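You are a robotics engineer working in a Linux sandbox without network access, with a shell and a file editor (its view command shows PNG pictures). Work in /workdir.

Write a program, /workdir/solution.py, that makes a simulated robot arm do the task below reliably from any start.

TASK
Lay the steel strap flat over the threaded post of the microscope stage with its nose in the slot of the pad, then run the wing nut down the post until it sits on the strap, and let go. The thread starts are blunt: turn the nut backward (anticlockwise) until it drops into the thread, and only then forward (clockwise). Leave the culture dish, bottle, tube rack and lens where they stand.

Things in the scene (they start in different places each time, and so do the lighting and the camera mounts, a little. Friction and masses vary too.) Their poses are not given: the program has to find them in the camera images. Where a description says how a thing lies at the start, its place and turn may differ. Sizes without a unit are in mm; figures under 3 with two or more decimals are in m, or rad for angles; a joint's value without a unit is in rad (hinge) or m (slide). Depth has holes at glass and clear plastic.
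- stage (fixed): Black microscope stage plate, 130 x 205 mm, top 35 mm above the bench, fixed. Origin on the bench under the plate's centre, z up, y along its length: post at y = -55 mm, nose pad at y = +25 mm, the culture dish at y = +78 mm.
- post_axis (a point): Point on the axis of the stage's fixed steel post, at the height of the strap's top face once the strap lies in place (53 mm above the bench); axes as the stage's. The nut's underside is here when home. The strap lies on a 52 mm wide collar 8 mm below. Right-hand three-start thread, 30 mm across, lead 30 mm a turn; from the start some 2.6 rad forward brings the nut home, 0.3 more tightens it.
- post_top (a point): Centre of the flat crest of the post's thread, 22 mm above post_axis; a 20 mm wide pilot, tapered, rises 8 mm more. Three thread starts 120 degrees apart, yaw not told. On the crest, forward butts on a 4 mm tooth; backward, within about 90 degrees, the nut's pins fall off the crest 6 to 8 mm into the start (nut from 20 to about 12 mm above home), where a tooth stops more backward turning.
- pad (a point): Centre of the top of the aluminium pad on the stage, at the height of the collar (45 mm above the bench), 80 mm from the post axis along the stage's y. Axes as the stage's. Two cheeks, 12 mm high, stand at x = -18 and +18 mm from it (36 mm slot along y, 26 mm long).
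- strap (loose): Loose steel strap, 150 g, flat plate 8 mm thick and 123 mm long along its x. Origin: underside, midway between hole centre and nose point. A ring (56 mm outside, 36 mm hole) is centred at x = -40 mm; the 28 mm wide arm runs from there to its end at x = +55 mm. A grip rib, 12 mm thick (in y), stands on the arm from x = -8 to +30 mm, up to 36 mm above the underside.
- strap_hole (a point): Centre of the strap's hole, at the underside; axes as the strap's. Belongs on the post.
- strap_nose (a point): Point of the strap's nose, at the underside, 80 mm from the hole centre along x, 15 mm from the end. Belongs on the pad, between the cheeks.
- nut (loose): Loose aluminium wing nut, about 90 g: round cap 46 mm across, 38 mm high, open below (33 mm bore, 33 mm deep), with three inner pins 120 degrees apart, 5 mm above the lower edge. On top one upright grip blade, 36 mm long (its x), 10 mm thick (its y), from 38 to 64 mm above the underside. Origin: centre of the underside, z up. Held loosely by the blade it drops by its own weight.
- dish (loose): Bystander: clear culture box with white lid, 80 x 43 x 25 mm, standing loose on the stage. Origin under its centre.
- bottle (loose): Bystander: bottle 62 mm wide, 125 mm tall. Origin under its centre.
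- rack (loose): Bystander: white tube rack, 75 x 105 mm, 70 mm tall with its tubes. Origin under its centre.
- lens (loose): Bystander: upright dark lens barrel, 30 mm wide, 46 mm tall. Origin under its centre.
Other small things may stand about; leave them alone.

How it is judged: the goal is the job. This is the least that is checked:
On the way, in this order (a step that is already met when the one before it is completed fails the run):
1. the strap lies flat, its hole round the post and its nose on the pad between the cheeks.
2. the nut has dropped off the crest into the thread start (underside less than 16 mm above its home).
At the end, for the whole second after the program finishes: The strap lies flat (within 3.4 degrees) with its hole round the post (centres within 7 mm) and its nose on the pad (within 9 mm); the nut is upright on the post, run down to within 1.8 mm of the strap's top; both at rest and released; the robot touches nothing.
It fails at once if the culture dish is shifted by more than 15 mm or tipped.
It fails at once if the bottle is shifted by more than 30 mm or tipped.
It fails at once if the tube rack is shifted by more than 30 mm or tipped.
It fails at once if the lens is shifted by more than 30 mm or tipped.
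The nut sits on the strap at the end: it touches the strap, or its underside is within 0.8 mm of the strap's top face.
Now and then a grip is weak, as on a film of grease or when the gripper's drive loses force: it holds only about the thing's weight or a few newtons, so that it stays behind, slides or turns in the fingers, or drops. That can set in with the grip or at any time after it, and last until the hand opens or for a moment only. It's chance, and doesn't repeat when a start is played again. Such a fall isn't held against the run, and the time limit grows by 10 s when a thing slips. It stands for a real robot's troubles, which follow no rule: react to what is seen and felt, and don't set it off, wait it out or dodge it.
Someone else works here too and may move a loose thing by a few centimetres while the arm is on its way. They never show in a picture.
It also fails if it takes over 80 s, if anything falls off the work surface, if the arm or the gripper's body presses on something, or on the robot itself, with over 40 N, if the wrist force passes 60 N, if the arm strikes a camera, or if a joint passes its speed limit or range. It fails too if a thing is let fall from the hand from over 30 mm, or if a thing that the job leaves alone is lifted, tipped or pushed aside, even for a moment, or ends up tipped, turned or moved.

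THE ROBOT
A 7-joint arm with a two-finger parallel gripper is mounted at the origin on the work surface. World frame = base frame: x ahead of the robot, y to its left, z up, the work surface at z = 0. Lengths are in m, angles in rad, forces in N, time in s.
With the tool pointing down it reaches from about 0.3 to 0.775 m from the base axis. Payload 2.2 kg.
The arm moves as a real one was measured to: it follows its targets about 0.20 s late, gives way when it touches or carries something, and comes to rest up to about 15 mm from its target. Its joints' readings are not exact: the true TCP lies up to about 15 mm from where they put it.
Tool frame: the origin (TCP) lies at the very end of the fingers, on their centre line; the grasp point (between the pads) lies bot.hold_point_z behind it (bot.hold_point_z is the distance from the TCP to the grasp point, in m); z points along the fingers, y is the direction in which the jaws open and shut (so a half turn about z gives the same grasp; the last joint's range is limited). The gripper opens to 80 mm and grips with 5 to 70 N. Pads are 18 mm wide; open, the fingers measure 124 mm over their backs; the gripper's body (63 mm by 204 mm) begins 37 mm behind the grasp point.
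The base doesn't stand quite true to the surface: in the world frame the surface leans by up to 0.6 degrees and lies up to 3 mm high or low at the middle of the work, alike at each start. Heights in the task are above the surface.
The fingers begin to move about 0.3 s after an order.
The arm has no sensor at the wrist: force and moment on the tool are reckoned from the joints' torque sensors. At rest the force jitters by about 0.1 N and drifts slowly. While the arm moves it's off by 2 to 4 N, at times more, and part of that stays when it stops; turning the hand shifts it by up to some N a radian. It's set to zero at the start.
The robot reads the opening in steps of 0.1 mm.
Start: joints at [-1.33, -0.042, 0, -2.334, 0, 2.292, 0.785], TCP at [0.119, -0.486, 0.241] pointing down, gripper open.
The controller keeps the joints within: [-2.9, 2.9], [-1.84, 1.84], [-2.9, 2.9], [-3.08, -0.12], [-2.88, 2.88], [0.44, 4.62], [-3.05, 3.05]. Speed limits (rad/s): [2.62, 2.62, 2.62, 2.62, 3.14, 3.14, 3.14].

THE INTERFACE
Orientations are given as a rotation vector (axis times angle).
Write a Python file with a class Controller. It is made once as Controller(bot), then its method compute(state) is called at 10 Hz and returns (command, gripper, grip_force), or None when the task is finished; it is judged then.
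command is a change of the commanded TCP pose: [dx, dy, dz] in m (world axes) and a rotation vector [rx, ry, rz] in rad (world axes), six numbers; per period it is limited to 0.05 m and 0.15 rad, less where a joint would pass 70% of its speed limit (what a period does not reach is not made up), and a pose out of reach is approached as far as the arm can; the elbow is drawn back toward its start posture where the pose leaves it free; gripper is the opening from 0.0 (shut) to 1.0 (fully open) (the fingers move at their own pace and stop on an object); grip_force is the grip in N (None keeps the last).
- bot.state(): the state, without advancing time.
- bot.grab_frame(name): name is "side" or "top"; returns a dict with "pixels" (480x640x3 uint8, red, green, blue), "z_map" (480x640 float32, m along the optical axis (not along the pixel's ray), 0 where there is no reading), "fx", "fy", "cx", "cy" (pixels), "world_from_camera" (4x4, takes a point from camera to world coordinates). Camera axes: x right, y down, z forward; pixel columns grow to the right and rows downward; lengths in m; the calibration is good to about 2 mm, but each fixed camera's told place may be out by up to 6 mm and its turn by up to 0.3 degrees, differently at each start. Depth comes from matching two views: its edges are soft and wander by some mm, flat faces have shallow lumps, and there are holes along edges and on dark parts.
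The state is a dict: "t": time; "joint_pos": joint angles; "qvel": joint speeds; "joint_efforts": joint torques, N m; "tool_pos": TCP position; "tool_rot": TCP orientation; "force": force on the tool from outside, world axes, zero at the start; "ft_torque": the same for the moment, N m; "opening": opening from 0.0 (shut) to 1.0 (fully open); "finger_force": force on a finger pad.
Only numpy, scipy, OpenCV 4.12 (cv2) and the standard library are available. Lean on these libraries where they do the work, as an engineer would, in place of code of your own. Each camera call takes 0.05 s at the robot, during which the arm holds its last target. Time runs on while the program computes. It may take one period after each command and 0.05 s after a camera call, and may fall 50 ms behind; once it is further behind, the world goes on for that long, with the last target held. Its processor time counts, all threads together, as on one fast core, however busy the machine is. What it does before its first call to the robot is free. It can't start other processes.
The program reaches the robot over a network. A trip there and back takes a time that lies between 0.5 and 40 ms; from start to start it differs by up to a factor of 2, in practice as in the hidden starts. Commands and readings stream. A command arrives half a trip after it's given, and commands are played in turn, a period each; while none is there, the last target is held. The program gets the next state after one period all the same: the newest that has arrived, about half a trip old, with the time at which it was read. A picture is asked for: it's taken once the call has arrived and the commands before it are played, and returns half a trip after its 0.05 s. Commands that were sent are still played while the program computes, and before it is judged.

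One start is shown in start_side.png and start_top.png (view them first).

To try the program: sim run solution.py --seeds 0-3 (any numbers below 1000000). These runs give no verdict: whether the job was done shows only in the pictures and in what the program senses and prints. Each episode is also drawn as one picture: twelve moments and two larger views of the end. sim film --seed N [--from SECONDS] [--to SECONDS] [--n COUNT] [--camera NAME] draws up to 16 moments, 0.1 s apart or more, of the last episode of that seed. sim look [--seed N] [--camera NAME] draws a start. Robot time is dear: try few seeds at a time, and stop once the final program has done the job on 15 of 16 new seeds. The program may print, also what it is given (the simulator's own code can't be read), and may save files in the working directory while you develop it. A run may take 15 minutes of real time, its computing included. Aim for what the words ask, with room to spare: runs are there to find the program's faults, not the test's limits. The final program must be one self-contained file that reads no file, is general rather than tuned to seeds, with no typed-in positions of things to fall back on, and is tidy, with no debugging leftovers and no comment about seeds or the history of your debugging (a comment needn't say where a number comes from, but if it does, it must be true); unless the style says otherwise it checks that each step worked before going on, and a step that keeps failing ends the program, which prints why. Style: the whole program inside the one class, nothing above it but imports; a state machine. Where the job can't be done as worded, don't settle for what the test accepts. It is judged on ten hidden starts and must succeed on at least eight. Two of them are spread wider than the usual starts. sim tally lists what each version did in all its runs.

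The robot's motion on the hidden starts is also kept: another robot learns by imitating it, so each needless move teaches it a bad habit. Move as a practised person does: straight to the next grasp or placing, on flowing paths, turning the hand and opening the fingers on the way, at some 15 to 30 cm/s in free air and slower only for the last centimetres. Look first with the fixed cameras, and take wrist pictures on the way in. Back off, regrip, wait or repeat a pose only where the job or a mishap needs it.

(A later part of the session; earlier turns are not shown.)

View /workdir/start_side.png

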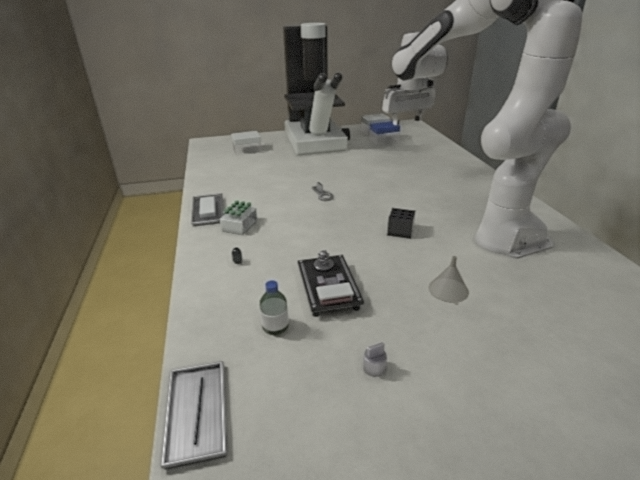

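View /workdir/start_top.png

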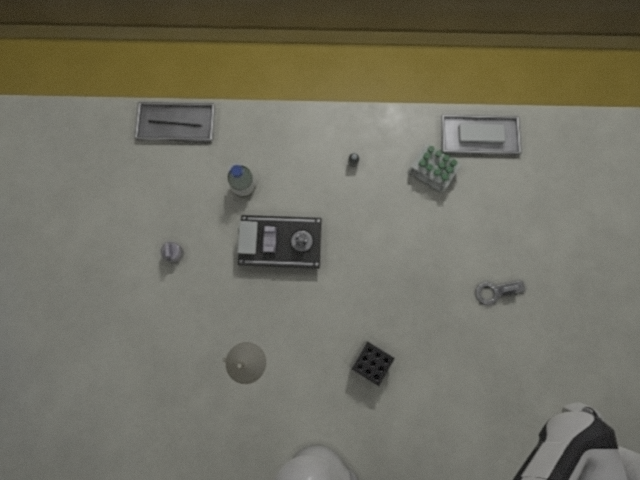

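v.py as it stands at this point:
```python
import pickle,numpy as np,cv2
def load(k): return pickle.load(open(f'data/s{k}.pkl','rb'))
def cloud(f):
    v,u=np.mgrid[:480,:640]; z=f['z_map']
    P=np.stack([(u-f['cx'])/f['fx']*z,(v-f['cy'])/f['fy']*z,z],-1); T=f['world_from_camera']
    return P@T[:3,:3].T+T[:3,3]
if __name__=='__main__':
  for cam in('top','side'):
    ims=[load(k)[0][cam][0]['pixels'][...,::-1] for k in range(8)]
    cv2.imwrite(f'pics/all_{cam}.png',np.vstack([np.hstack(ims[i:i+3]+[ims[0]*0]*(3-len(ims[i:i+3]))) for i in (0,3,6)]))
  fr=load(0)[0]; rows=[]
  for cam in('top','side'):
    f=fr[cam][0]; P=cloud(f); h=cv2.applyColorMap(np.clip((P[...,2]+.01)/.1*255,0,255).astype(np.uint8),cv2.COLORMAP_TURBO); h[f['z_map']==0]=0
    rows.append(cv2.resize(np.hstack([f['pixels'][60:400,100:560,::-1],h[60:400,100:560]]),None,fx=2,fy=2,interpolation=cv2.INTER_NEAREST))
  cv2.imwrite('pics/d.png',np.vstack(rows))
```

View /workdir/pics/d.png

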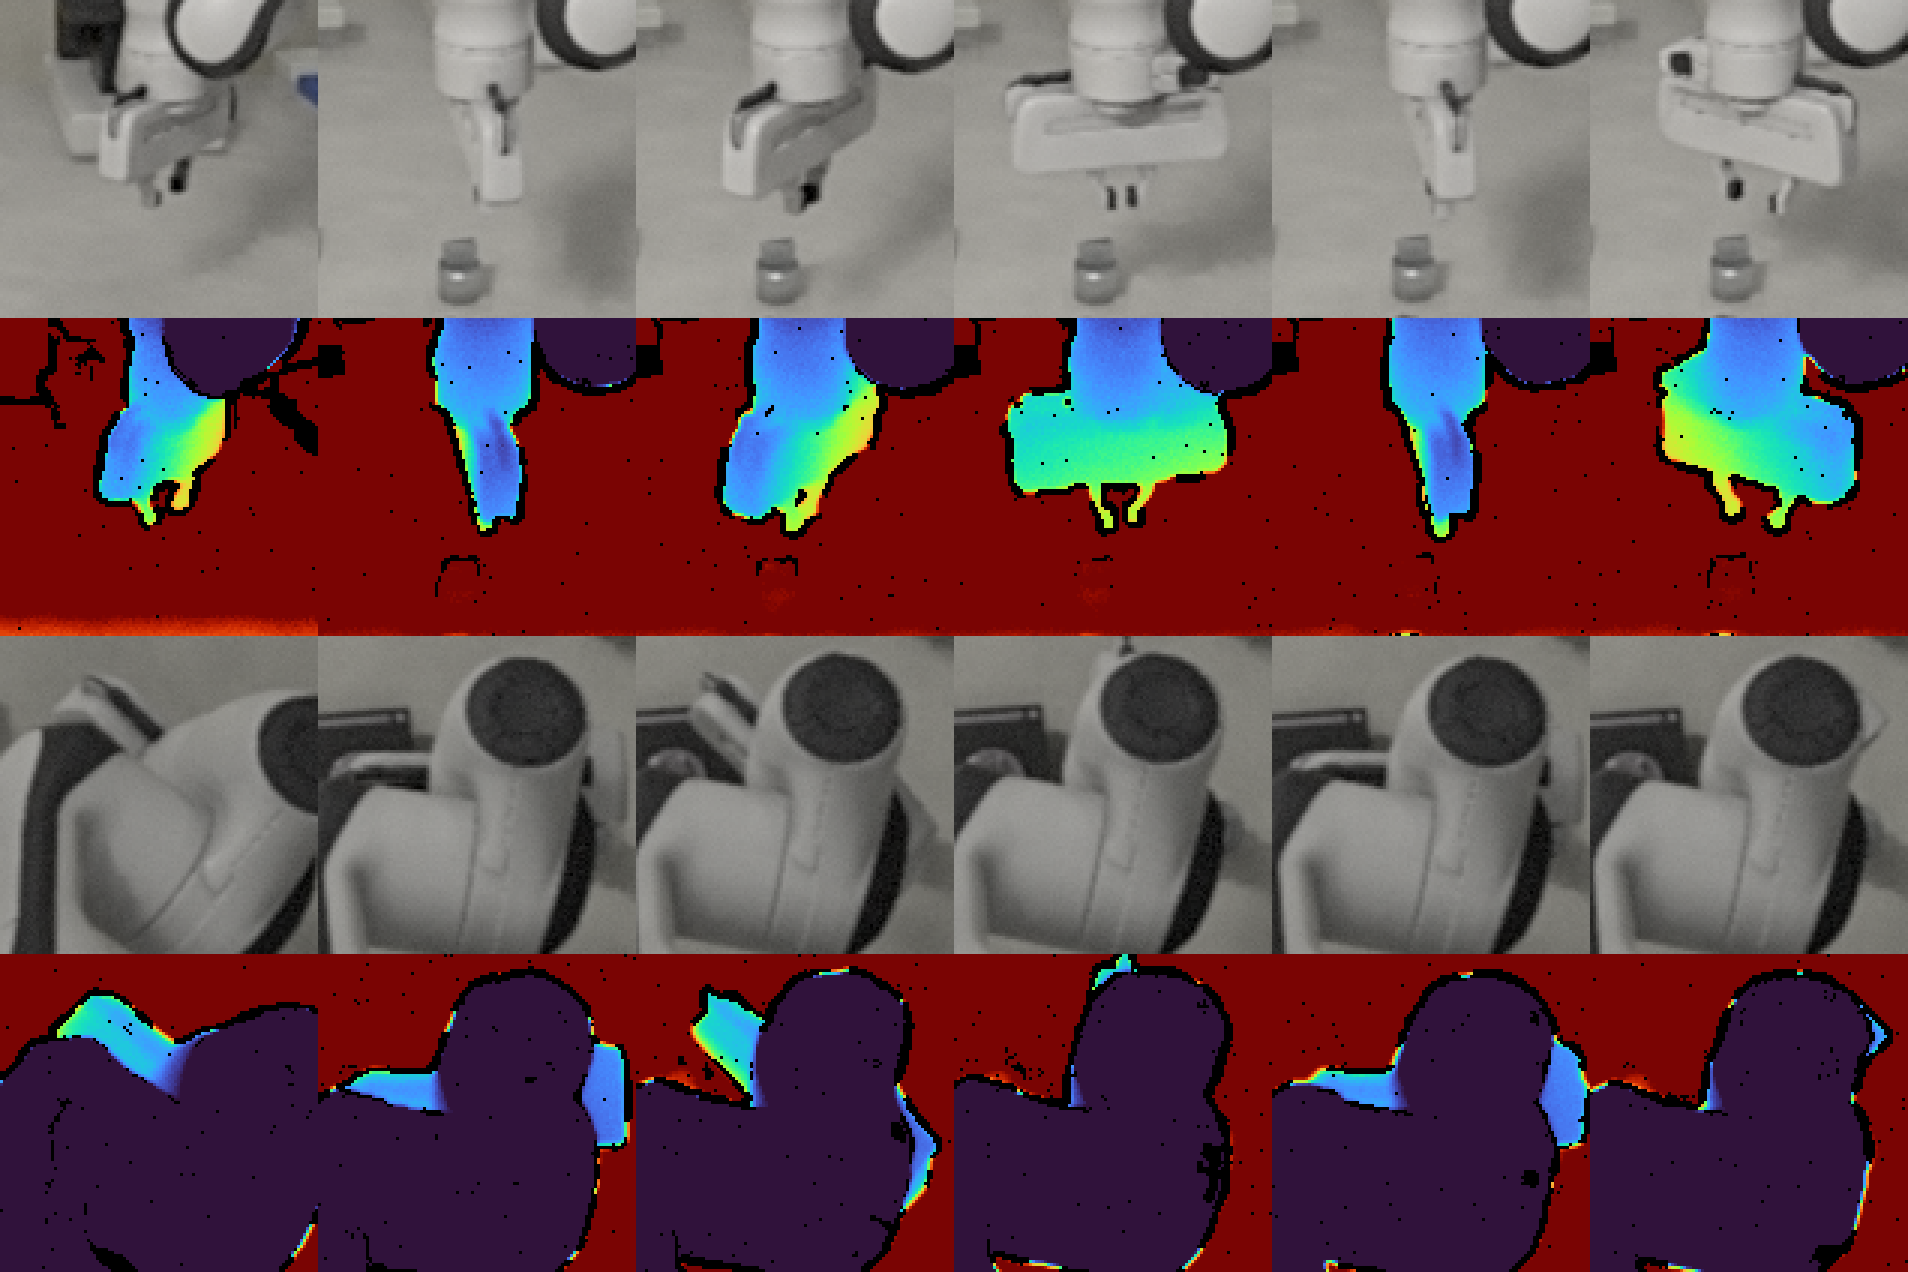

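```bash
cd /workdir; cat > a2.py <<'E'
from v import *
from scipy.spatial.transform import Rotation as R
np.set_printoptions(precision=1,suppress=True,linewidth=200)
def scat(P,a,b,lim,s=3,col=None):
    W=int((lim[1]-lim[0])*s);H=int((lim[3]-lim[2])*s); im=np.full((H,W,3),255,np.uint8)
    for g in range(-400,400,20):
        c=(200,200,200) if g else (0,0,0)
        cv2.line(im,(int((g-lim[0])*s),0),(int((g-lim[0])*s),H),c); cv2.line(im,(0,int((lim[3]-g)*s)),(W,int((lim[3]-g)*s)),c)
    for i,p in enumerate(P): cv2.circle(im,(int((p[a]*1e3-lim[0])*s),int((lim[3]-p[b]*1e3)*s)),1,(200,0,0) if col is None else col[i],-1)
    return im
if __name__=='__main__':
  rows=[]
  for fn in ('12184','12175'):
    log,fr=pickle.load(open(f'data/r1_{fn}.pkl','rb'))
    A=[];C=[]
    for i,(st,F) in enumerate(fr[2:]):
        for cam in('side','top'):
          for f in F[cam][:1]:
            P=cloud(f)[f['z_map']>0]; Q=(P-st['tool_pos'])@R.from_rotvec(st['tool_rot']).as_matrix()*[1,1,-1]
            Q=Q[(abs(Q[:,0])<.07)&(abs(Q[:,1])<.125)&(Q[:,2]>-.02)&(Q[:,2]<.4)]; A.append(Q); C+=[[(255,0,0),(0,150,0),(0,0,255),(200,0,200),(0,170,200)][i] if cam=='side' else (0,0,0)]*len(Q)
    A=np.vstack(A);C=np.array(C)
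    def S(m,a,b,l): return scat(A[m],a,b,l,2,C[m].tolist())
    z=A[:,2]
    rows.append(np.hstack([S(abs(A[:,0])<.025,1,2,(-125,125,-20,400)),S(abs(A[:,1])<.02,0,2,(-70,70,-20,400)),S((abs(A[:,1])>.055)&(abs(A[:,1])<.085),0,2,(-70,70,-20,400)),np.vstack([S((z>.05)&(z<.075),1,0,(-125,125,-70,70)),S((z>.125)&(z<.145),1,0,(-125,125,-70,70)),S((z>.16)&(z<.19),1,0,(-125,125,-70,70))])]))
  cv2.imwrite('pics/d.png',np.vstack(rows))
  fs=load(0)[0]['side']; d=[np.where((a['z_map']>0)&(b['z_map']>0),a['z_map']-b['z_map'],0) for a,b in((fs[0],fs[1]),(fs[1],fs[2]))]
  fs=load(0)[0]['top']; d+=[np.where((a['z_map']>0)&(b['z_map']>0),a['z_map']-b['z_map'],0) for a,b in((fs[0],fs[1]),(fs[1],fs[2]))]
  cv2.imwrite('pics/e.png',cv2.resize(np.clip(128+np.vstack([np.hstack(d[:2]),np.hstack(d[2:])])*1e4,0,255).astype(np.uint8),None,fx=1.5,fy=1.5))
E
python3 a2.py
```

View /workdir/pics/d.png

View /workdir/pics/e.png

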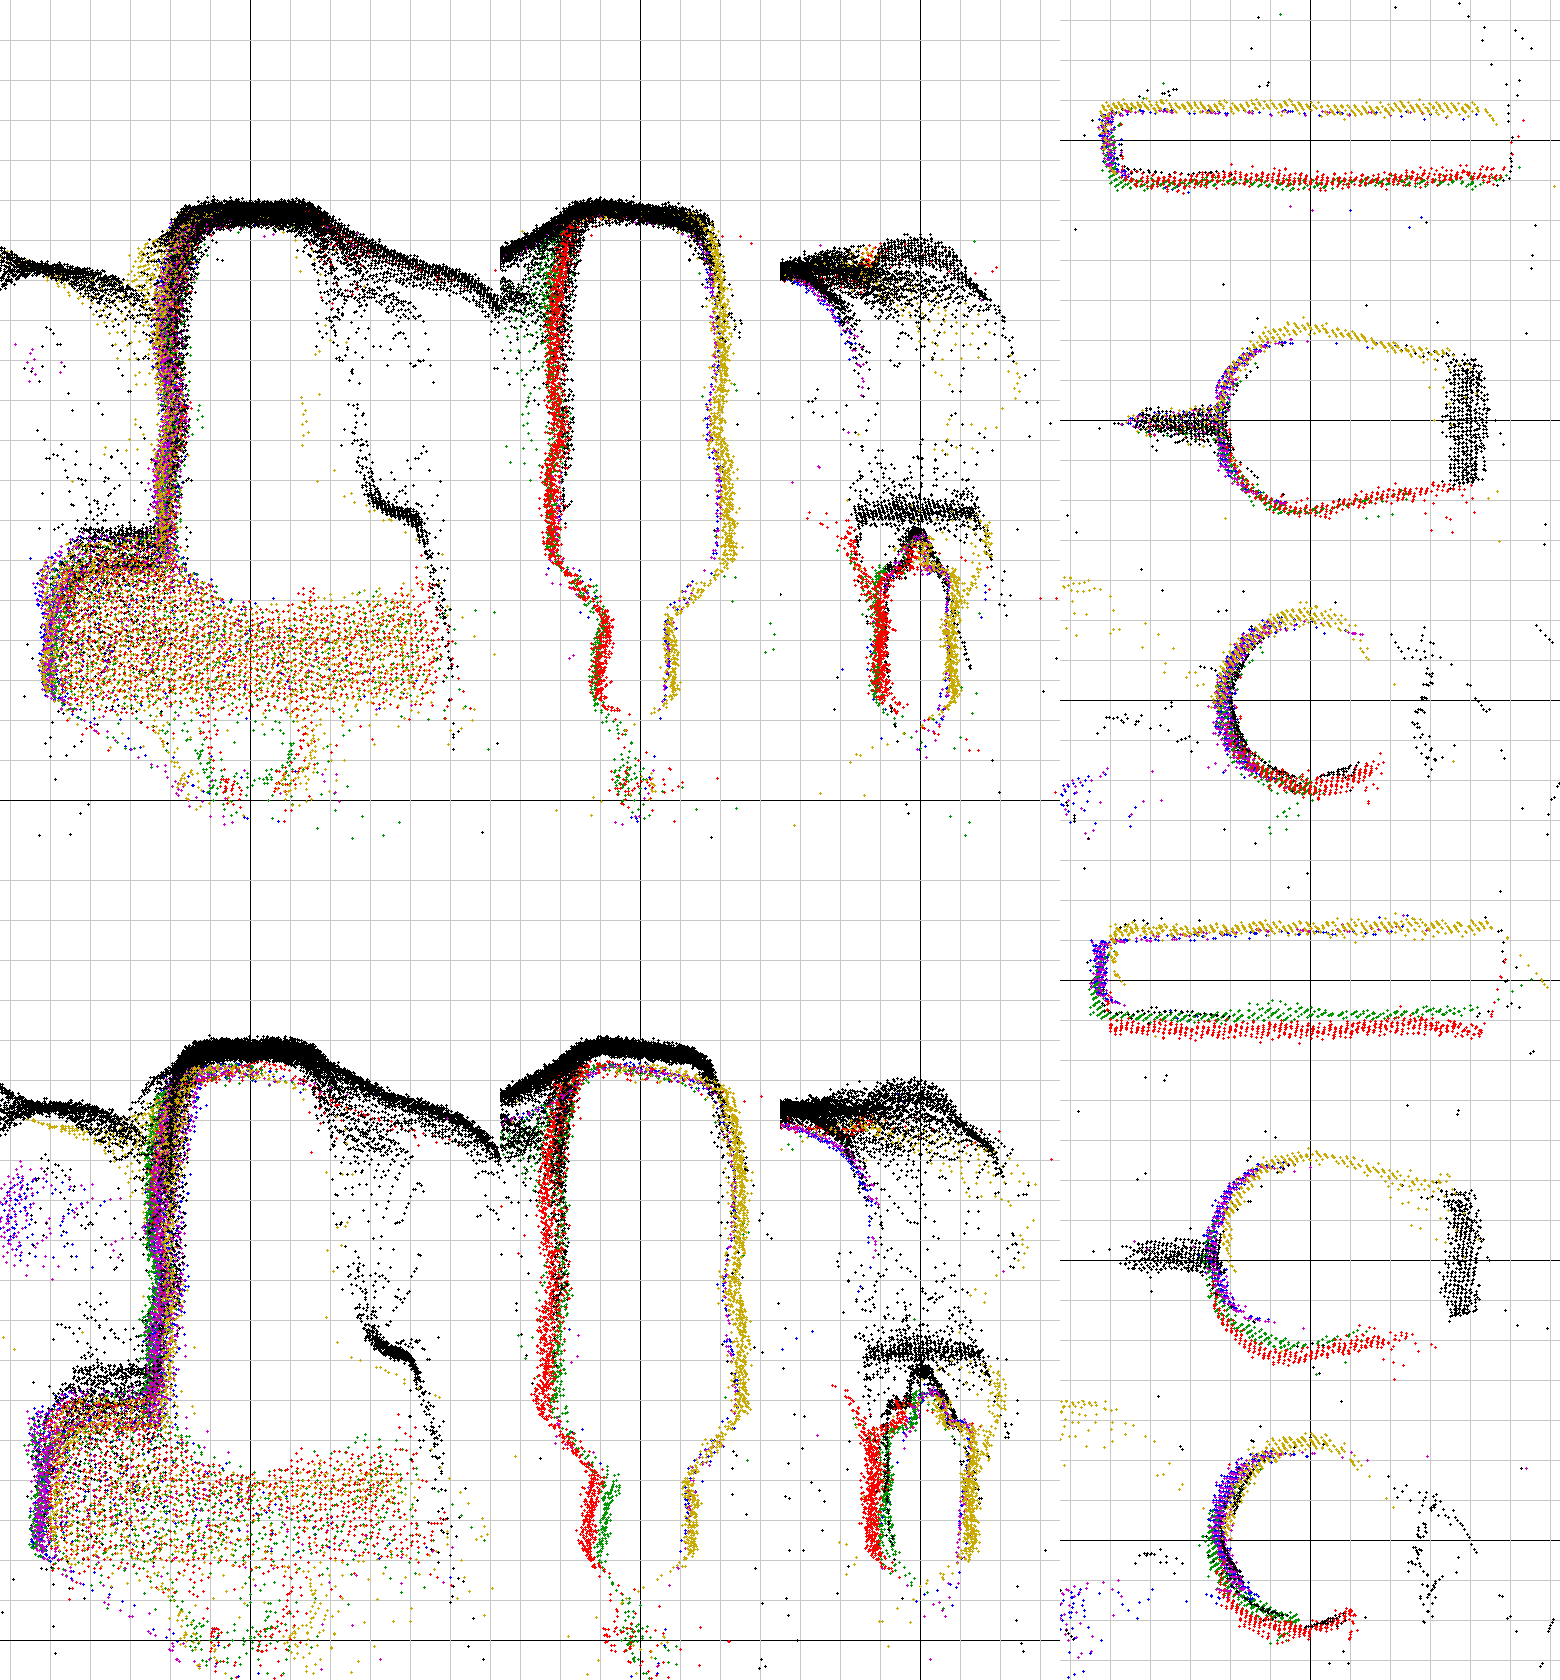

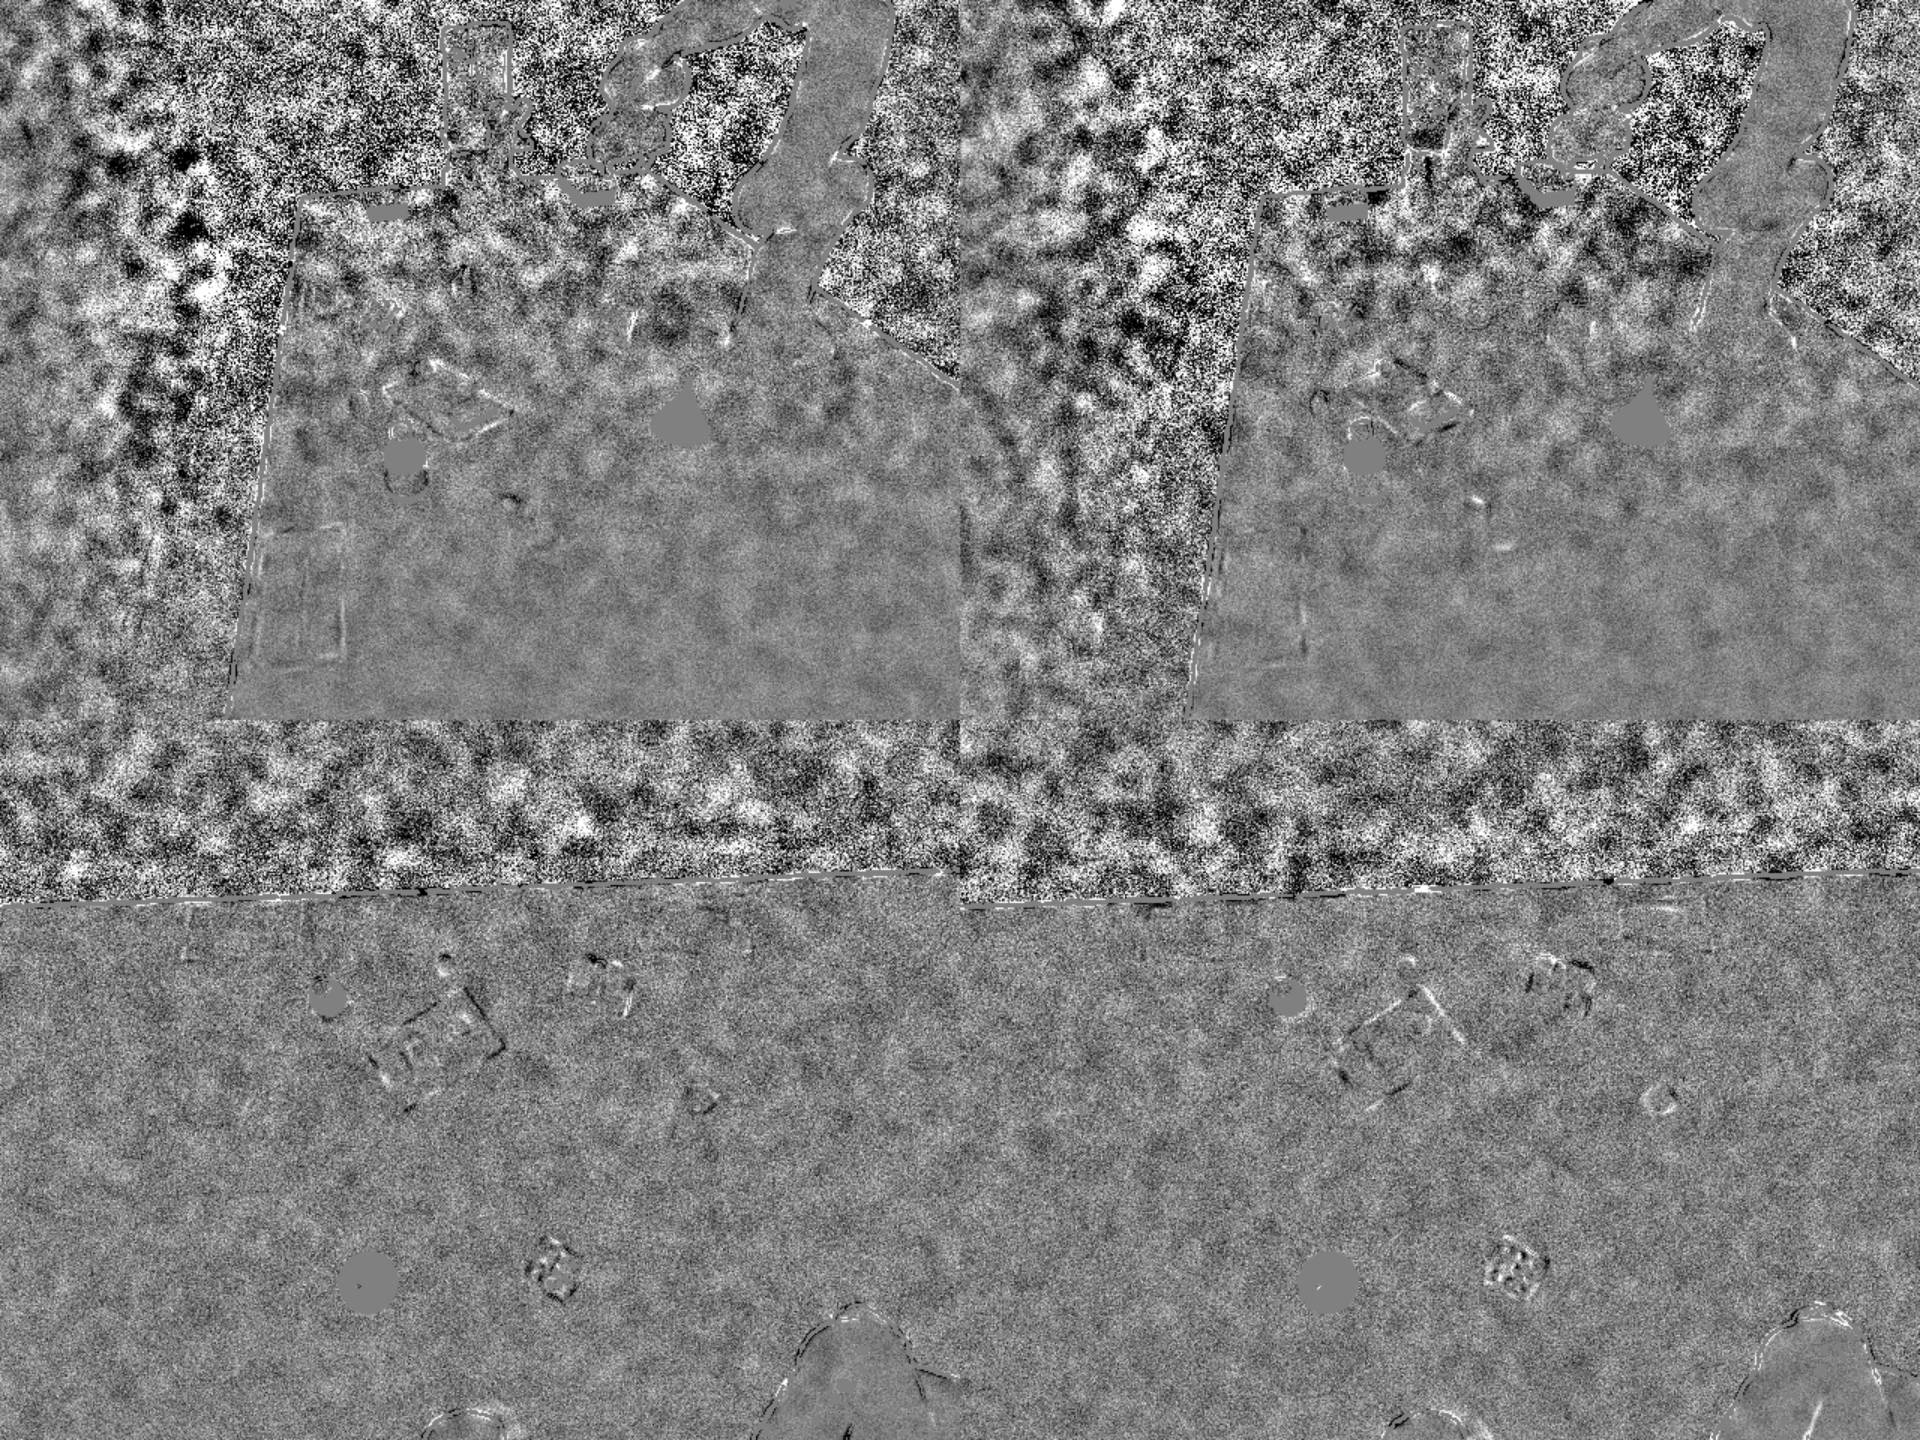

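```bash
cd /workdir; cat > a3.py <<'E'
import pickle,numpy as np
from scipy.spatial.transform import Rotation as R
from scipy.optimize import least_squares
np.set_printoptions(precision=3,suppress=True,linewidth=200)
DH=[(0,.333,0),(0,0,-1),(0,.316,1),(.0825,0,1),(-.0825,.384,-1),(0,0,1),(.088,0,1)]
def fk(q):
    p=np.zeros(3);M=np.eye(3);O=[];Z=[]
    for (a,d,al),t in zip(DH,q):
        p=p+a*M[:,0]; M=M@R.from_euler('XZ',[al*np.pi/2,t]).as_matrix(); p=p+d*M[:,2]; O.append(p);Z.append(M[:,2])
    p=p+(.107+.1122)*M[:,2]; O=np.array(O);Z=np.array(Z)
    return p,M,np.vstack([np.cross(Z,p-O).T,Z.T])
if __name__=='__main__':
 for fn in('12184','12175'):
  log,fr=pickle.load(open(f'data/r1_{fn}.pkl','rb'))
  print(fk(log[50][0]['joint_pos'])[0]-log[50][0]['tool_pos'])
  t=np.array([l[0]['t'] for l in log]);qd=np.array([l[0]['qvel'] for l in log]);q=np.array([l[0]['joint_pos'] for l in log])
  qdd=np.gradient(qd,t,axis=0)
  J=np.array([fk(x)[2] for x in q])
  E=np.array([np.r_[log[i-1][1]-log[i][0]['tool_pos'],(R.from_rotvec(log[i-1][2])*R.from_rotvec(log[i][0]['tool_rot']).inv()).as_rotvec()] for i in range(len(log))])
  ok=np.array([i for i in range(3,288) if t[i]-t[i-2]<.25])
  mv=abs(qd)>.01; 
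  Kq=np.array([40,30,50,25,35,25,10.])
  print('q',q[[30,60,90,120,250,285]]); print('nmoving',mv[ok].sum(0))
  s=np.zeros_like(qd)
  for i in range(1,len(s)): s[i]=np.where(abs(qd[i])>.004,np.sign(qd[i]),s[i-1])
  for kx,kr in((0,0),(200,8),(400,15),(750,15),(750,40)):
    K=np.diag(Kq)+J.transpose(0,2,1)@(np.array([kx]*3+[kr]*3)[:,None]*J); C=J@np.linalg.inv(K)
    V=np.einsum('nij,nj->ni',J,qd);Ac=np.einsum('nij,nj->ni',J,qdd)
    A=np.concatenate([C*s[:,None],C*qd[:,None],C*qdd[:,None],V[...,None],Ac[...,None],C],2)[ok]; W=np.array([1,1,1,.25,.25,.25])
    A=(A*W[:,None]).reshape(-1,A.shape[2]);b=(E[ok]*W).ravel(); c=np.linalg.lstsq(np.vstack([A,1e-3*np.eye(A.shape[1])]),np.r_[b,np.zeros(A.shape[1])])[0]
    print(kx,kr,(b-A@c).reshape(-1,6).std(0)*1e3,'\n  f',c[:7],'d',c[7:14],'lag',c[21:23],'\n  g',c[23:])
E
python3 a3.py
```

```text
[ 0. -0. -0.]
q [[-0.813  0.245  0.181 -2.2   -0.059  2.428  0.989]
 [-0.382  0.248  0.204 -2.197 -0.074  2.429  0.672]
 [-0.196  0.248  0.013 -2.194 -0.025  2.429  1.397]
 [-0.129  0.248 -0.054 -2.194  0.001  2.429  2.149]
 [ 0.408  0.202  0.173 -2.268 -0.033  2.472  0.583]
 [ 0.575  0.202  0.007 -2.267 -0.024  2.472  1.363]]
nmoving [177  32 164  45  61  20 191]
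0 0 [2.65  1.62  1.788 1.543 1.734 2.002] 
  f [ 0.014  0.107 -0.1    0.084  0.403 -0.005  0.122] d [-1.804  1.406 -2.677  1.135  2.828  1.568 -0.247] lag [0.267 0.024] 
  g [ 0.262  0.009 -0.324  0.125  0.152  0.127  0.006]
200 8 [1.98  1.432 1.397 1.388 1.501 1.739] 
  f [-0.047  0.507 -0.566  0.712  0.603 -0.397  0.271] d [-3.277  2.656 -3.779  2.599  3.373  1.094  0.002] lag [0.242 0.021] 
  g [ 0.035 -0.699 -0.009  0.193  0.114  0.788  0.037]
400 15 [1.992 1.495 1.251 1.319 1.487 1.697] 
  f [-0.164  0.585 -1.16   1.079  0.741 -0.231  0.396] d [-5.564  3.493 -5.114  2.824  2.795 -0.322 -0.029] lag [0.243 0.023] 
  g [-0.003 -1.115  0.043  0.448  0.102  0.893  0.059]
750 15 [2.101 1.632 1.209 1.282 1.648 1.769] 
  f [-0.155  0.696 -2.109  1.451  0.741  0.342  0.397] d [-6.537  4.972 -4.044  3.024  2.777 -2.405  0.091] lag [0.238 0.024] 
  g [-0.218 -1.689  0.213  0.981  0.001  0.688  0.072]
750 40 [1.996 1.57  1.22  1.357 1.647 1.712] 
  f [-0.584  0.845 -2.378  1.45   1.102 -0.088  0.8  ] d [-9.68   4.645 -6.328  2.806  1.217 -1.602 -0.181] lag [0.246 0.023] 
  g [ 0.272 -2.075 -0.338  1.213  0.226  1.327  0.104]
[-0. -0.  0.]
q [[-0.812  0.245  0.18  -2.2   -0.059  2.428  0.989]
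 [-0.381  0.248  0.202 -2.197 -0.074  2.429  0.672]
 [-0.196  0.248  0.013 -2.194 -0.025  2.429  1.398]
 [-0.129  0.248 -0.054 -2.194  0.001  2.429  2.149]
 [ 0.409  0.202  0.172 -2.268 -0.033  2.472  0.583]
 [ 0.575  0.202  0.007 -2.267 -0.024  2.472  1.363]]
nmoving [176  31 165  45  60  20 189]
0 0 [2.506 1.559 1.786 1.491 1.713 1.75 ] 
  f [ 0.004  0.102 -0.104  0.083  0.413 -0.028  0.123] d [-1.72   1.441 -2.695  1.133  2.619  1.724 -0.251] lag [0.251 0.021] 
  g [ 0.217  0.019 -0.267  0.132  0.133  0.145  0.008]
200 8 [1.764 1.377 1.385 1.334 1.477 1.473] 
  f [-0.071  0.477 -0.541  0.711  0.617 -0.407  0.276] d [-2.827  2.896 -3.803  2.661  3.311  1.186  0.017] lag [0.224 0.019] 
  g [ 0.001 -0.671  0.041  0.212  0.098  0.799  0.035]
400 15 [1.771 1.453 1.225 1.258 1.461 1.431] 
  f [-0.199  0.539 -1.112  1.083  0.756 -0.245  0.405] d [-4.985  3.836 -5.299  2.819  2.698 -0.321 -0.028] lag [0.226 0.021] 
  g [-0.027 -1.077  0.088  0.473  0.087  0.913  0.054]
750 15 [1.892 1.609 1.168 1.219 1.633 1.505] 
  f [-0.18   0.628 -2.032  1.461  0.753  0.3    0.406] d [-6.059  5.423 -4.303  2.943  2.658 -2.496  0.074] lag [0.222 0.022] 
  g [-0.247 -1.638  0.263  1.017 -0.013  0.741  0.067]
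750 40 [1.773 1.532 1.186 1.282 1.626 1.46 ] 
  f [-0.643  0.774 -2.289  1.463  1.122 -0.1    0.824] d [-8.942  5.134 -6.561  2.737  1.038 -1.737 -0.201] lag [0.229 0.021] 
  g [ 0.278 -2.023 -0.304  1.247  0.215  1.352  0.091]
```

```bash
cd /workdir; cat > exp2.py <<'E'
import numpy as np, pickle, os
from scipy.spatial.transform import Rotation as R
np.set_printoptions(precision=1,suppress=True,linewidth=200)
def down(y): return R.from_euler('z',y)*R.from_euler('x',np.pi)
class Controller:
    def __init__(s,bot):
        s.bot=bot; st=bot.state(); s.cp=st['tool_pos'].copy(); s.cr=R.from_rotvec(st['tool_rot']); s.log=[]; s.g=s.run(); s.o=.4
        s.ref=np.r_[s.cp,-1.33]; s.m=s.ref.copy(); s.prev=s.ref.copy(); s.I=np.zeros(6); s.k=0; s.par=(0,0); s.show=0
        s.id=int(bot.grab_frame('top')['world_from_camera'][2,3]*1e4)
    def move(s,p,T):
        p0=s.ref.copy(); n=int(T*10)
        for i in range(1,n+1):
            a=i/n; a=a*a*(3-2*a); yield p0+(np.array(p)-p0)*a
    def wait(s,T):
        for i in range(int(T*10)): yield s.ref
    def snap(s):
        F={n:[s.bot.grab_frame(n) for _ in range(2)] for n in('top','side')}
        pickle.dump((s.bot.state(),F),open(f'data/h_{s.id}_{s.k}.pkl','wb')); s.k+=1
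    def run(s):
        rng=np.random.default_rng(0)
        for par in((.3,0),(.25,.002),(.4,.003)):
          s.par=par; print('par',par)
          for p in ([.47,-.27,.21,rng.uniform(-2,2)],[.58,-.05,.21,1.4],[.45,.27,.21,rng.uniform(-.5,2)],[.55,.02,.21,1.1]):
            yield from s.move(p,1.8); yield from s.wait(.5)
            p=np.array(p)+np.r_[rng.uniform(-.006,.006,2),0,0]; s.show=1; print('go')
            q=p.copy();q[2]-=.03
            yield from s.move(q,.7); q[2]-=.02
            yield from s.move(q,.7); yield from s.wait(.3); s.show=0; s.snap()
    def compute(s,st):
        s.st=st
        e=np.r_[s.m[:3]-st['tool_pos'],(down(s.m[3])*R.from_rotvec(st['tool_rot']).inv()).as_rotvec()]
        try: r=np.array(next(s.g))
        except StopIteration:
            pickle.dump(s.log,open(f'data/e2_{s.id}.pkl','wb')); print(s.id); return None
        v=(s.ref-s.m)/.25; w=np.ones(6)/(1+(np.linalg.norm(v[:3])/.1)**2); w[:3]/=1+(v[:3]/.04)**2; w[5]/=1+(v[3]/.15)**2; w[3:5]*=.5
        s.I+=s.par[0]*w*e
        u=s.I.copy(); u[:3]+=w[:3]*s.par[1]*np.tanh(e[:3]/.0015)
        if s.show and len(s.log)%2: print(e*1e3,u*1e3,st['force'])
        s.m+=.45*(s.ref-s.m); s.ref=r
        p=r[:3]+u[:3]; Rr=R.from_rotvec(u[3:])*down(r[3])
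        c=np.r_[p-s.cp,(Rr*s.cr.inv()).as_rotvec()]; c[3:]*=min(1,.149/max(np.linalg.norm(c[3:]),1e-9)); s.cp=p; s.cr=R.from_rotvec(c[3:])*s.cr
        s.log.append((st,r,e,u))
        return c,s.o,20
E
sim run exp2.py --seeds 5
```

```text
seed 5: ran (53.26 s)
  peaks (forces smoothed over 0.04 s; joint_speed as a share of its limit): {'wrist_N': 1.13, 'joint_speed': 0.64}
  printed:
    par (0.3, 0)
    go
    [ 2.3 -1.2  1.5 -8.4  6.7 13.3] [ 0.9 -9.8  0.4 -9.5  3.  10.8] [-1.5 -5.5 -0.2]
    [ 2.8  4.1  0.2 -4.5  7.5 12.6] [  2.6  -8.    0.8 -11.1   5.1  18.6] [-1.8 -5.7  0.5]
    [ 2.   3.5 -3.  -4.1  1.3  6.2] [  3.6  -6.    0.2 -12.1   6.1  22.7] [-1.4 -6.6  0.5]
    [-0.1  1.6 -3.9 -5.7 -5.4  0.4] [  3.9  -5.1  -0.6 -13.4   5.   23.5] [-0.3 -5.7  0.5]
    [-2.3  1.7 -0.5 -7.  -7.2 -2. ] [  2.9  -4.3  -1.2 -15.3   3.1  22.6] [-1.4 -6.2  0.1]
    [-3.4  2.1  0.6 -7.  -6.9 -2.2] [  1.1  -3.2  -0.9 -17.3   1.1  21.4] [-1.7 -6.4  0.1]
    [-3.9  1.6 -1.7 -4.3 -4.  -3. ] [ -1.   -2.2  -1.3 -18.7  -0.2  19.9] [-1.3 -6.5 -0.6]
    [-2.   0.5 -1.  -2.9 -2.6 -3.1] [ -2.4  -1.7  -1.8 -19.6  -1.   18.1] [-1.7 -7.4 -0.5]
    [ 0.  -0.1  1.5 -2.1 -3.  -2.4] [ -2.7  -1.7  -1.2 -20.3  -1.8  16.6] [-2.1 -7.3  0.4]
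    go
    [2.1 1.5 1.2 2.9 6.2 1.6] [  3.8  -6.4  -0.6 -15.8  12.5  14.8] [ 2.5 -7.6  0.1]
    [0.4 5.  2.  4.9 3.  3.2] [  4.3  -3.8   0.5 -14.5  13.6  16.6] [ 2.2 -7.9  0.2]
    [ 0.1  4.2 -0.9  6.  -1.6 -0.3] [  4.3  -1.5   0.5 -13.   13.6  17.1] [ 1.8 -8.2 -0. ]
    [  2.4   1.2  -1.9   4.7 -16.9  -8.2] [  5.2  -0.5   0.1 -11.7  10.5  14. ] [ 1.1 -9.  -0.6]
    [  2.6  -0.7   0.6   3.5 -22.4 -13.7] [  6.7  -0.7  -0.  -10.7   4.4   7. ] [ 1.4 -7.5 -0.5]
    [  0.9  -0.2   1.1   4.8 -19.3 -14.1] [ 7.5 -1.   0.6 -9.5 -1.4 -1.1] [ 1.2 -7.7 -0.6]
    [ -1.    1.3  -1.6   7.  -12.5 -12.5] [ 7.2 -0.5  0.3 -7.7 -5.2 -8.1] [ 1.  -7.6 -0.6]
    [ -2.8   2.2  -1.7   8.2  -8.  -11.5] [  5.9   0.7  -0.5  -5.5  -7.7 -14.6] [ 1.2 -7.1  0.2]
    [-3.8  2.   0.8  9.2 -6.5 -8.5] [  3.7   2.   -0.4  -2.8  -9.7 -20.2] [ 0.8 -7.  -0.1]
    go
    [-1.8  1.3  2.6  4.9 13.4  9.9] [ -3.4  -1.6   8.7   8.4   4.6 -15.3] [-1.1 -4.7  0.3]
    [-2.   4.2  0.5  5.5  9.5 14.8] [-4.6  0.6  9.4 10.   7.7 -7.2] [-0.6 -4.9  0.1]
    [-0.6  3.2 -5.8  4.6  8.4 12.3] [-5.2  2.5  8.4 11.3  9.9 -0.3] [-0.3 -4.5 -0.3]
    [  2.7   1.6 -11.7   8.2   0.3   5.7] [-4.3  3.4  6.1 13.  10.7  3.4] [-0.2 -3.8  0.8]
    [  4.6   0.9  -8.8  11.9 -11.1   2.2] [-1.8  4.   2.2 16.2  8.1  4.9] [-2.8 -4.6  0. ]
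    [  3.4   0.5  -4.9  10.3 -12.3   1.7] [ 0.4  4.3 -0.1 19.3  4.6  6. ] [-1.7 -4.   0.7]
    [ 0.8  0.1 -3.5  6.1 -8.8  0.7] [ 1.2  4.4 -1.3 21.2  2.   6.5] [-1.1 -4.3  0.4]
    [-1.2 -0.4 -0.9  2.9 -7.  -0.1] [ 0.8  4.3 -1.9 22.2 -0.1  6.6] [-1.6 -4.9 -0.2]
    [-2.1 -0.8  2.3  1.7 -6.6 -0.7] [-0.4  3.8 -1.  22.8 -2.1  6.3] [-2.2 -5.1  0.3]
    go
    [ 3.5 -0.5 -1.1 -1.9  9.  -1.3] [ 3.7  5.5 -0.7 20.6 11.4  2.9] [-1.1 -7.   0.8]
    [ 1.2 -2.7  1.  -1.3  5.2 -2.8] [ 4.8  4.2 -0.4 20.2 13.2  1.5] [-0.7 -7.2  0.6]
    [ 0.2 -2.6 -0.6 -0.5 -1.7 -3.7] [ 4.9  2.8 -0.4 20.  13.4 -0.3] [-0.3 -7.3  0.6]
    [  1.8  -1.   -1.1   0.6 -17.7  -4.1] [ 5.5  2.1 -0.6 20.1 10.  -2.3] [-0.8 -6.5  0.7]
    [  1.2  -0.2   1.2   0.9 -21.6  -4.6] [ 6.3  1.9 -0.4 20.3  4.1 -4.8] [-0.2 -7.2  0.1]
    [ -0.3   0.2   1.6   0.6 -18.5  -4.4] [ 6.4  2.   0.3 20.5 -1.4 -7.4] [ 0.8 -7.8 -0.3]
    [ -2.3   0.6  -1.7  -0.2 -11.7  -3.4] [ 5.5  2.3  0.  20.5 -5.1 -9.3] [ 1.4 -8.2  0.3]
    [-4.1  0.4 -2.2 -0.8 -7.4 -3.1] [  3.4   2.5  -0.9  20.3  -7.4 -11.1] [ 1.  -7.   0.6]
    [-4.9  0.   0.3 -0.9 -6.2 -3.6] [  0.5   2.6  -1.1  20.1  -9.3 -13.1] [ 0.  -7.6  1.9]
    par (0.25, 0.002)
    go
    [ 0.9 -4.7 -1.6  1.1  9.1 -0.8] [ 3.2  0.7  1.4 22.1 -4.3  7.2] [ 2.3 -7.5  1.3]
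    [-0.5 -5.6 -1.3  0.1  8.4 -2.4] [ 1.4 -2.1  1.4 22.2 -2.2  5.8] [ 2.2 -7.2  1.5]
    [ 2.4 -1.8 -3.  -2.5  1.6 -0.2] [ 4.1 -2.7  1.2 21.9 -1.3  5.4] [ 1.5 -7.6  0.8]
    [  5.1  -0.6  -3.5  -8.7 -12.3   0.2] [ 6.1 -2.2  0.5 20.4 -3.1  5.5] [ 1.1 -7.6  1.4]
    [  2.6  -1.   -0.8  -9.8 -16.7  -1.1] [ 7.8 -3.1  0.  18.1 -6.9  5.2] [ 1.3 -7.9  0.2]
    [ -0.5  -0.7   0.7  -8.5 -15.7  -3.1] [  5.5  -3.3   1.5  16.  -10.7   3.9] [ 1.7 -8.   0.7]
    [ -1.8   0.5  -2.1  -6.5 -11.6  -2.1] [  3.9  -1.8  -0.3  14.4 -13.5   2.8] [ 1.3 -8.2  1.4]
    [-2.7  2.2 -2.9 -4.5 -8.4 -0.3] [  2.4   0.2  -1.8  13.3 -15.7   2.5] [ 1.7 -8.6  1.3]
    [-3.1  1.5  0.6 -4.2 -7.5 -1.8] [  0.8   0.9   0.2  12.3 -17.6   1.9] [ 2.7 -8.7  1.7]
    go
    [  0.9   0.7   1.7 -15.7  15.6   0.7] [  3.1  -3.    2.6 -14.    7.3 -10.8] [ 0.9 -8.6 -0.7]
    [  0.    3.6   1.4 -12.4   9.5   2.5] [  2.2  -0.4   3.  -17.2  10.   -9.7] [ 0.5 -9.4  0.2]
    [ 0.3 -0.2 -4.  -8.9  5.8  1.7] [  2.5  -2.2   0.6 -19.3  11.5  -8.8] [ 0.6 -8.7  0. ]
    [  3.4  -2.4  -4.   -6.7 -11.8   0.7] [  4.9  -4.3  -0.2 -20.8  10.1  -8.5] [ 0.9 -7.7 -1.1]
    [  3.9   1.    0.5  -4.6 -19.9   5.5] [  7.   -1.7   0.9 -22.    5.8  -6.6] [ 1.7 -7.5 -0.8]
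    [  1.3   2.5   1.5  -3.4 -18.6   7.3] [  7.4   0.1   1.9 -22.8   1.2  -3.1] [ 1.9 -8.4 -1.1]
    [ -1.1  -1.1  -2.4  -2.7 -13.3   1. ] [  4.7  -2.8  -0.4 -23.5  -2.1  -1.9] [ 2.9 -8.4 -0.4]
    [-2.9 -1.9 -2.8 -1.5 -9.  -1.1] [  2.8  -4.3  -1.9 -23.9  -4.4  -2.5] [ 1.8 -7.5 -0.5]
    [-3.5  1.8  1.   0.1 -8.1  4.3] [  1.   -0.6   0.7 -24.   -6.4  -1. ] [ 1.4 -7.5  0.1]
    go
    [-1.2  2.8  1.8  6.3  3.  -3.6] [ -1.4  -1.9   9.  -17.9  -8.9  -2.8] [-1.2 -2.3 -0.8]
    [-2.2  4.7 -0.2  6.5  3.6 -4.6] [ -2.9   0.4   7.4 -16.3  -8.1  -4.7] [-1.1 -2.5  0.1]
    [ 0.8  1.4 -6.3  6.7  3.6 -7.1] [ -0.5   0.7   5.9 -14.8  -7.3  -7.6] [-1.7 -2.   1. ]
    [ 4.1  0.9 -9.9 11.8 -6.6 -5.2] [  1.7   0.8   4.2 -12.8  -8.  -10. ] [-2.4 -2.4  0.6]
    [  2.8   3.   -5.7  12.8 -12.    0.7] [  3.4   2.8   1.1  -9.8 -10.6 -10.5] [-1.6 -2.6 -0.2]
    [  1.3   3.   -1.9  11.2 -11.6   2.8] [  3.7   4.3   0.7  -7.  -13.4  -9.2] [-0.9 -2.1  0.9]
    [ 0.3  0.8 -2.1  8.1 -8.1  0.4] [  3.    3.9   0.3  -5.  -15.4  -8.8] [-1.8 -2.8  0.8]
    [-0.5 -1.  -1.4  5.9 -6.2 -1.1] [  1.9   1.6  -0.4  -3.6 -16.9  -9.2] [-2.3 -2.8  1.1]
    [-1.6 -0.7  0.7  5.4 -5.7  0.5] [  0.3   1.4   1.7  -2.2 -18.4  -9.2] [-2.9 -3.4  1.1]
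    go
    [ 1.9 -0.7 -0.1 10.4 18.5  8.7] [ 3.3  3.7  1.3 15.   5.3  0.1] [-0.  -7.9  0.6]
    [ 0.6 -3.   1.   8.2 12.2  7.4] [ 2.7  1.4  2.7 17.1  8.6  4. ] [ 0.  -7.9 -0. ]
    [-0.3 -1.  -2.9  6.1  6.8  4. ] [ 1.6  1.5  0.8 18.6 10.4  6.1] [ 0.4 -7.4  0.7]
    [  1.    1.3  -4.1   4.7 -10.1   1.3] [ 3.2  4.   0.  19.6  9.4  6.9] [ 2.5 -8.   0.2]
    [  0.7  -0.2  -0.8   3.7 -20.1  -1. ] [ 3.5  2.7 -0.5 20.5  5.   6.7] [ 1.1 -7.  -0.6]
    [ -0.6  -2.2   0.7   2.7 -19.2  -3.3] [ 1.9  0.4  0.9 21.2  0.3  5.3] [ 0.7 -7.5 -0.7]
    [ -2.3  -0.1  -2.6   1.8 -14.3  -1.6] [ 0.1  1.6 -1.  21.7 -3.2  4.3] [ 1.8 -7.6 -0. ]
    [-1.9  1.7 -2.3  0.7 -9.9  0.1] [-0.9  4.  -2.3 21.9 -5.7  4.2] [ 1.4 -7.   1.6]
    [-0.3 -0.6  1.7 -0.4 -8.7 -3.4] [ 0.   1.7  1.  21.9 -7.9  3.2] [ 1.9 -6.7  1.2]
    par (0.4, 0.003)
    go
    [   0.3   -4.5   -0.9   -4.     7.6 -145.4] [   7.2   -0.2    0.    22.7   -2.1 -375.5] [ 1.4 -1.8 -0.3]
    [ -2.6  -4.9   1.6  -6.2   3.6 144.9] [   2.3   -4.3    4.3   20.3   -0.3 -320.5] [ 3.  -0.  -1.7]
    [ -0.4  -0.3  -1.6  -6.1  -2.  301.1] [   3.3   -3.1    1.5   18.3   -0.5 -127.7] [ 2.4 -0.7  0.8]
    [  3.1   1.9  -4.7 -11.1 -13.9 237. ] [ 8.   0.8 -0.  15.2 -3.9 46.9] [ 3.9 -3.4  0.9]
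    [  0.1  -2.6  -0.8 -14.5 -18.7  70.7] [  6.7  -4.9  -1.   10.  -10.7 131.1] [ 3.8 -1.6  0.1]
    [ -3.3  -4.6   2.5 -14.5 -14.1 -64.8] [  1.7  -8.6   2.9   4.4 -16.6 104.7] [3.3 0.1 0.7]
    [  -1.2    3.4   -1.3  -11.2   -7.2 -103.2] [  1.2  -2.3   0.1   0.  -19.8  32.4] [2.8 0.5 0.6]
    [  0.5   8.4  -3.9  -6.   -1.  -82.8] [  3.9   3.7  -3.1  -2.7 -20.7 -34.8] [ 2.2 -1.1  0.3]
    [ -0.8   1.1   1.4  -4.8   0.9 -24.7] [  1.4   5.4   1.3  -4.5 -20.4 -66.7] [ 2.1 -1.1  0.1]
    go
    [ -1.    2.5   4.3   1.9  14.5 468. ] [  1.1  -2.2   3.8 -25.7  20.3 662. ] [ 1.3 -6.   0.4]
    [ -1.6   3.6   3.3   4.5   7.  178. ] [ -0.7   0.9   6.1 -24.1  23.7 856.5] [ 0.7 -7.3  1. ]
    [  -1.6   -2.6   -3.7    7.2    3.7 -118.6] [ -1.5  -4.9   2.3 -22.   25.3 827.8] [ 2.8 -8.1 -0.2]
    [   0.2   -3.4   -8.    11.2   -8.7 -416.1] [  0.5  -7.6   0.1 -18.5  23.9 601.2] [ 2.4 -6.6  1. ]
    [   3.5    3.    -2.4    2.7  -28.3 -616.7] [  5.2  -1.3  -2.9 -16.4  14.6 162.5] [ 3.5 -6.5 -0.4]
    [   3.3    7.3    2.2    4.6  -30.7 -478.2] [   7.8    3.6    1.6  -15.3    3.1 -234.3] [ 2.9 -7.6 -0.4]
    [   0.7    2.4    0.9   19.7  -27.4 -215. ] [   7.3    6.2    1.4   -9.7   -7.2 -438.8] [ 1.4 -7.8  0.1]
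    [ -2.3  -3.9  -1.9  25.4 -16.4  74.3] [   2.3   -1.1   -2.1   -0.4  -14.4 -436.7] [ 0.1 -6.5  1.3]
    [ -4.7  -1.7  -0.1  20.8  -2.3 333.1] [  -1.4   -3.1   -1.     8.4  -16.8 -216.4] [ 0.5 -6.5 -0.9]
    go
    [ -3.    5.1  -0.3  -1.1  10.4 -32.9] [ -4.8   2.6   7.    8.    6.2 -29.6] [-1.6 -3.5 -0.6]
    [-3.7  7.4 -1.6  1.8  7.  -7. ] [ -8.    8.5   4.9   8.5   9.3 -40.3] [-0.7 -4.9 -0.6]
    [ 3.7 -1.  -6.6  2.8  4.6 10.7] [ -1.9   5.1   3.9   9.3  11.2 -35.5] [-2.1 -3.6  1. ]
    [10.  -2.8 -7.1  8.6 -9.5 15.2] [  3.7   2.3   1.7  11.7   9.2 -25.9] [-2.3 -3.4  1.2]
    [  5.8   3.3  -2.4   8.  -15.1  29.2] [ 9.5  8.7 -1.1 14.8  4.  -7.1] [-1.9 -4.5  0.2]
    [ -0.7   3.1   0.2   3.7 -13.8  28.9] [ 6.1 11.4  1.1 16.7 -1.5 15.9] [-1.2 -4.6 -0.2]
    [ -3.5  -3.5  -0.7  -1.6 -10.3  10. ] [ 2.4  4.8  0.  16.5 -5.5 26.9] [-1.2 -4.2 -0. ]
    [-2.8 -6.6 -1.2 -3.7 -8.6 -7.9] [ 0.2 -0.2 -1.5 15.3 -8.8 23.9] [-1.2 -3.4  0.8]
    [ -2.5  -1.7   1.4  -3.3  -7.2 -12.5] [ -1.9  -2.3   2.7  13.8 -11.8  14.2] [-1.7 -3.1  0.1]
    go
    [ 0.9 -1.9  1.6  2.5  9.1 -2.5] [ 4.5  3.2  2.3 20.1 14.7 -0.4] [-1.3 -8.3  1.7]
    [-1.3 -4.3  3.7  1.6  1.4 -1.6] [ 0.2 -0.4  4.8 20.7 16.  -2.2] [-1.1 -8.6  1. ]
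    [-1.3 -0.5 -3.   1.6 -1.6  4.9] [-0.5  0.4  1.1 21.2 15.6  0. ] [-1.1 -8.6  1.8]
    [  1.    2.7  -6.6   1.2 -14.1   6.8] [ 2.9  5.1 -0.7 21.7 12.4  4.4] [-0.1 -7.5  1.3]
    [  1.7  -0.   -1.7   0.7 -23.5   2. ] [ 5.1  3.4 -3.  22.   4.   7.3] [ 0.9 -7.  -1.1]
    [ -0.2  -3.3   2.2   0.2 -19.7  -3.7] [ 2.8 -1.3  1.3 22.1 -4.   5.2] [-0.  -6.6 -1.4]
    [ -2.5  -0.1  -0.5   0.4 -12.3  -2.4] [-0.8  0.2 -0.6 22.2 -9.1  3.1] [ 0.8 -7.6 -1.3]
    [-2.4  3.7 -2.7 -0.2 -5.   1. ] [ -3.    5.6  -3.7  22.2 -11.6   3.3] [ 0.8 -7.7 -0.4]
    [ 0.7 -0.   1.6 -1.8 -2.3 -5.1] [  0.9   3.8   1.1  21.7 -12.7   1. ] [ 0.7 -7.2 -0.9]
    12033
seed 5 drawn, picture: /workdir/pics/film_11_5.png
1 run
```

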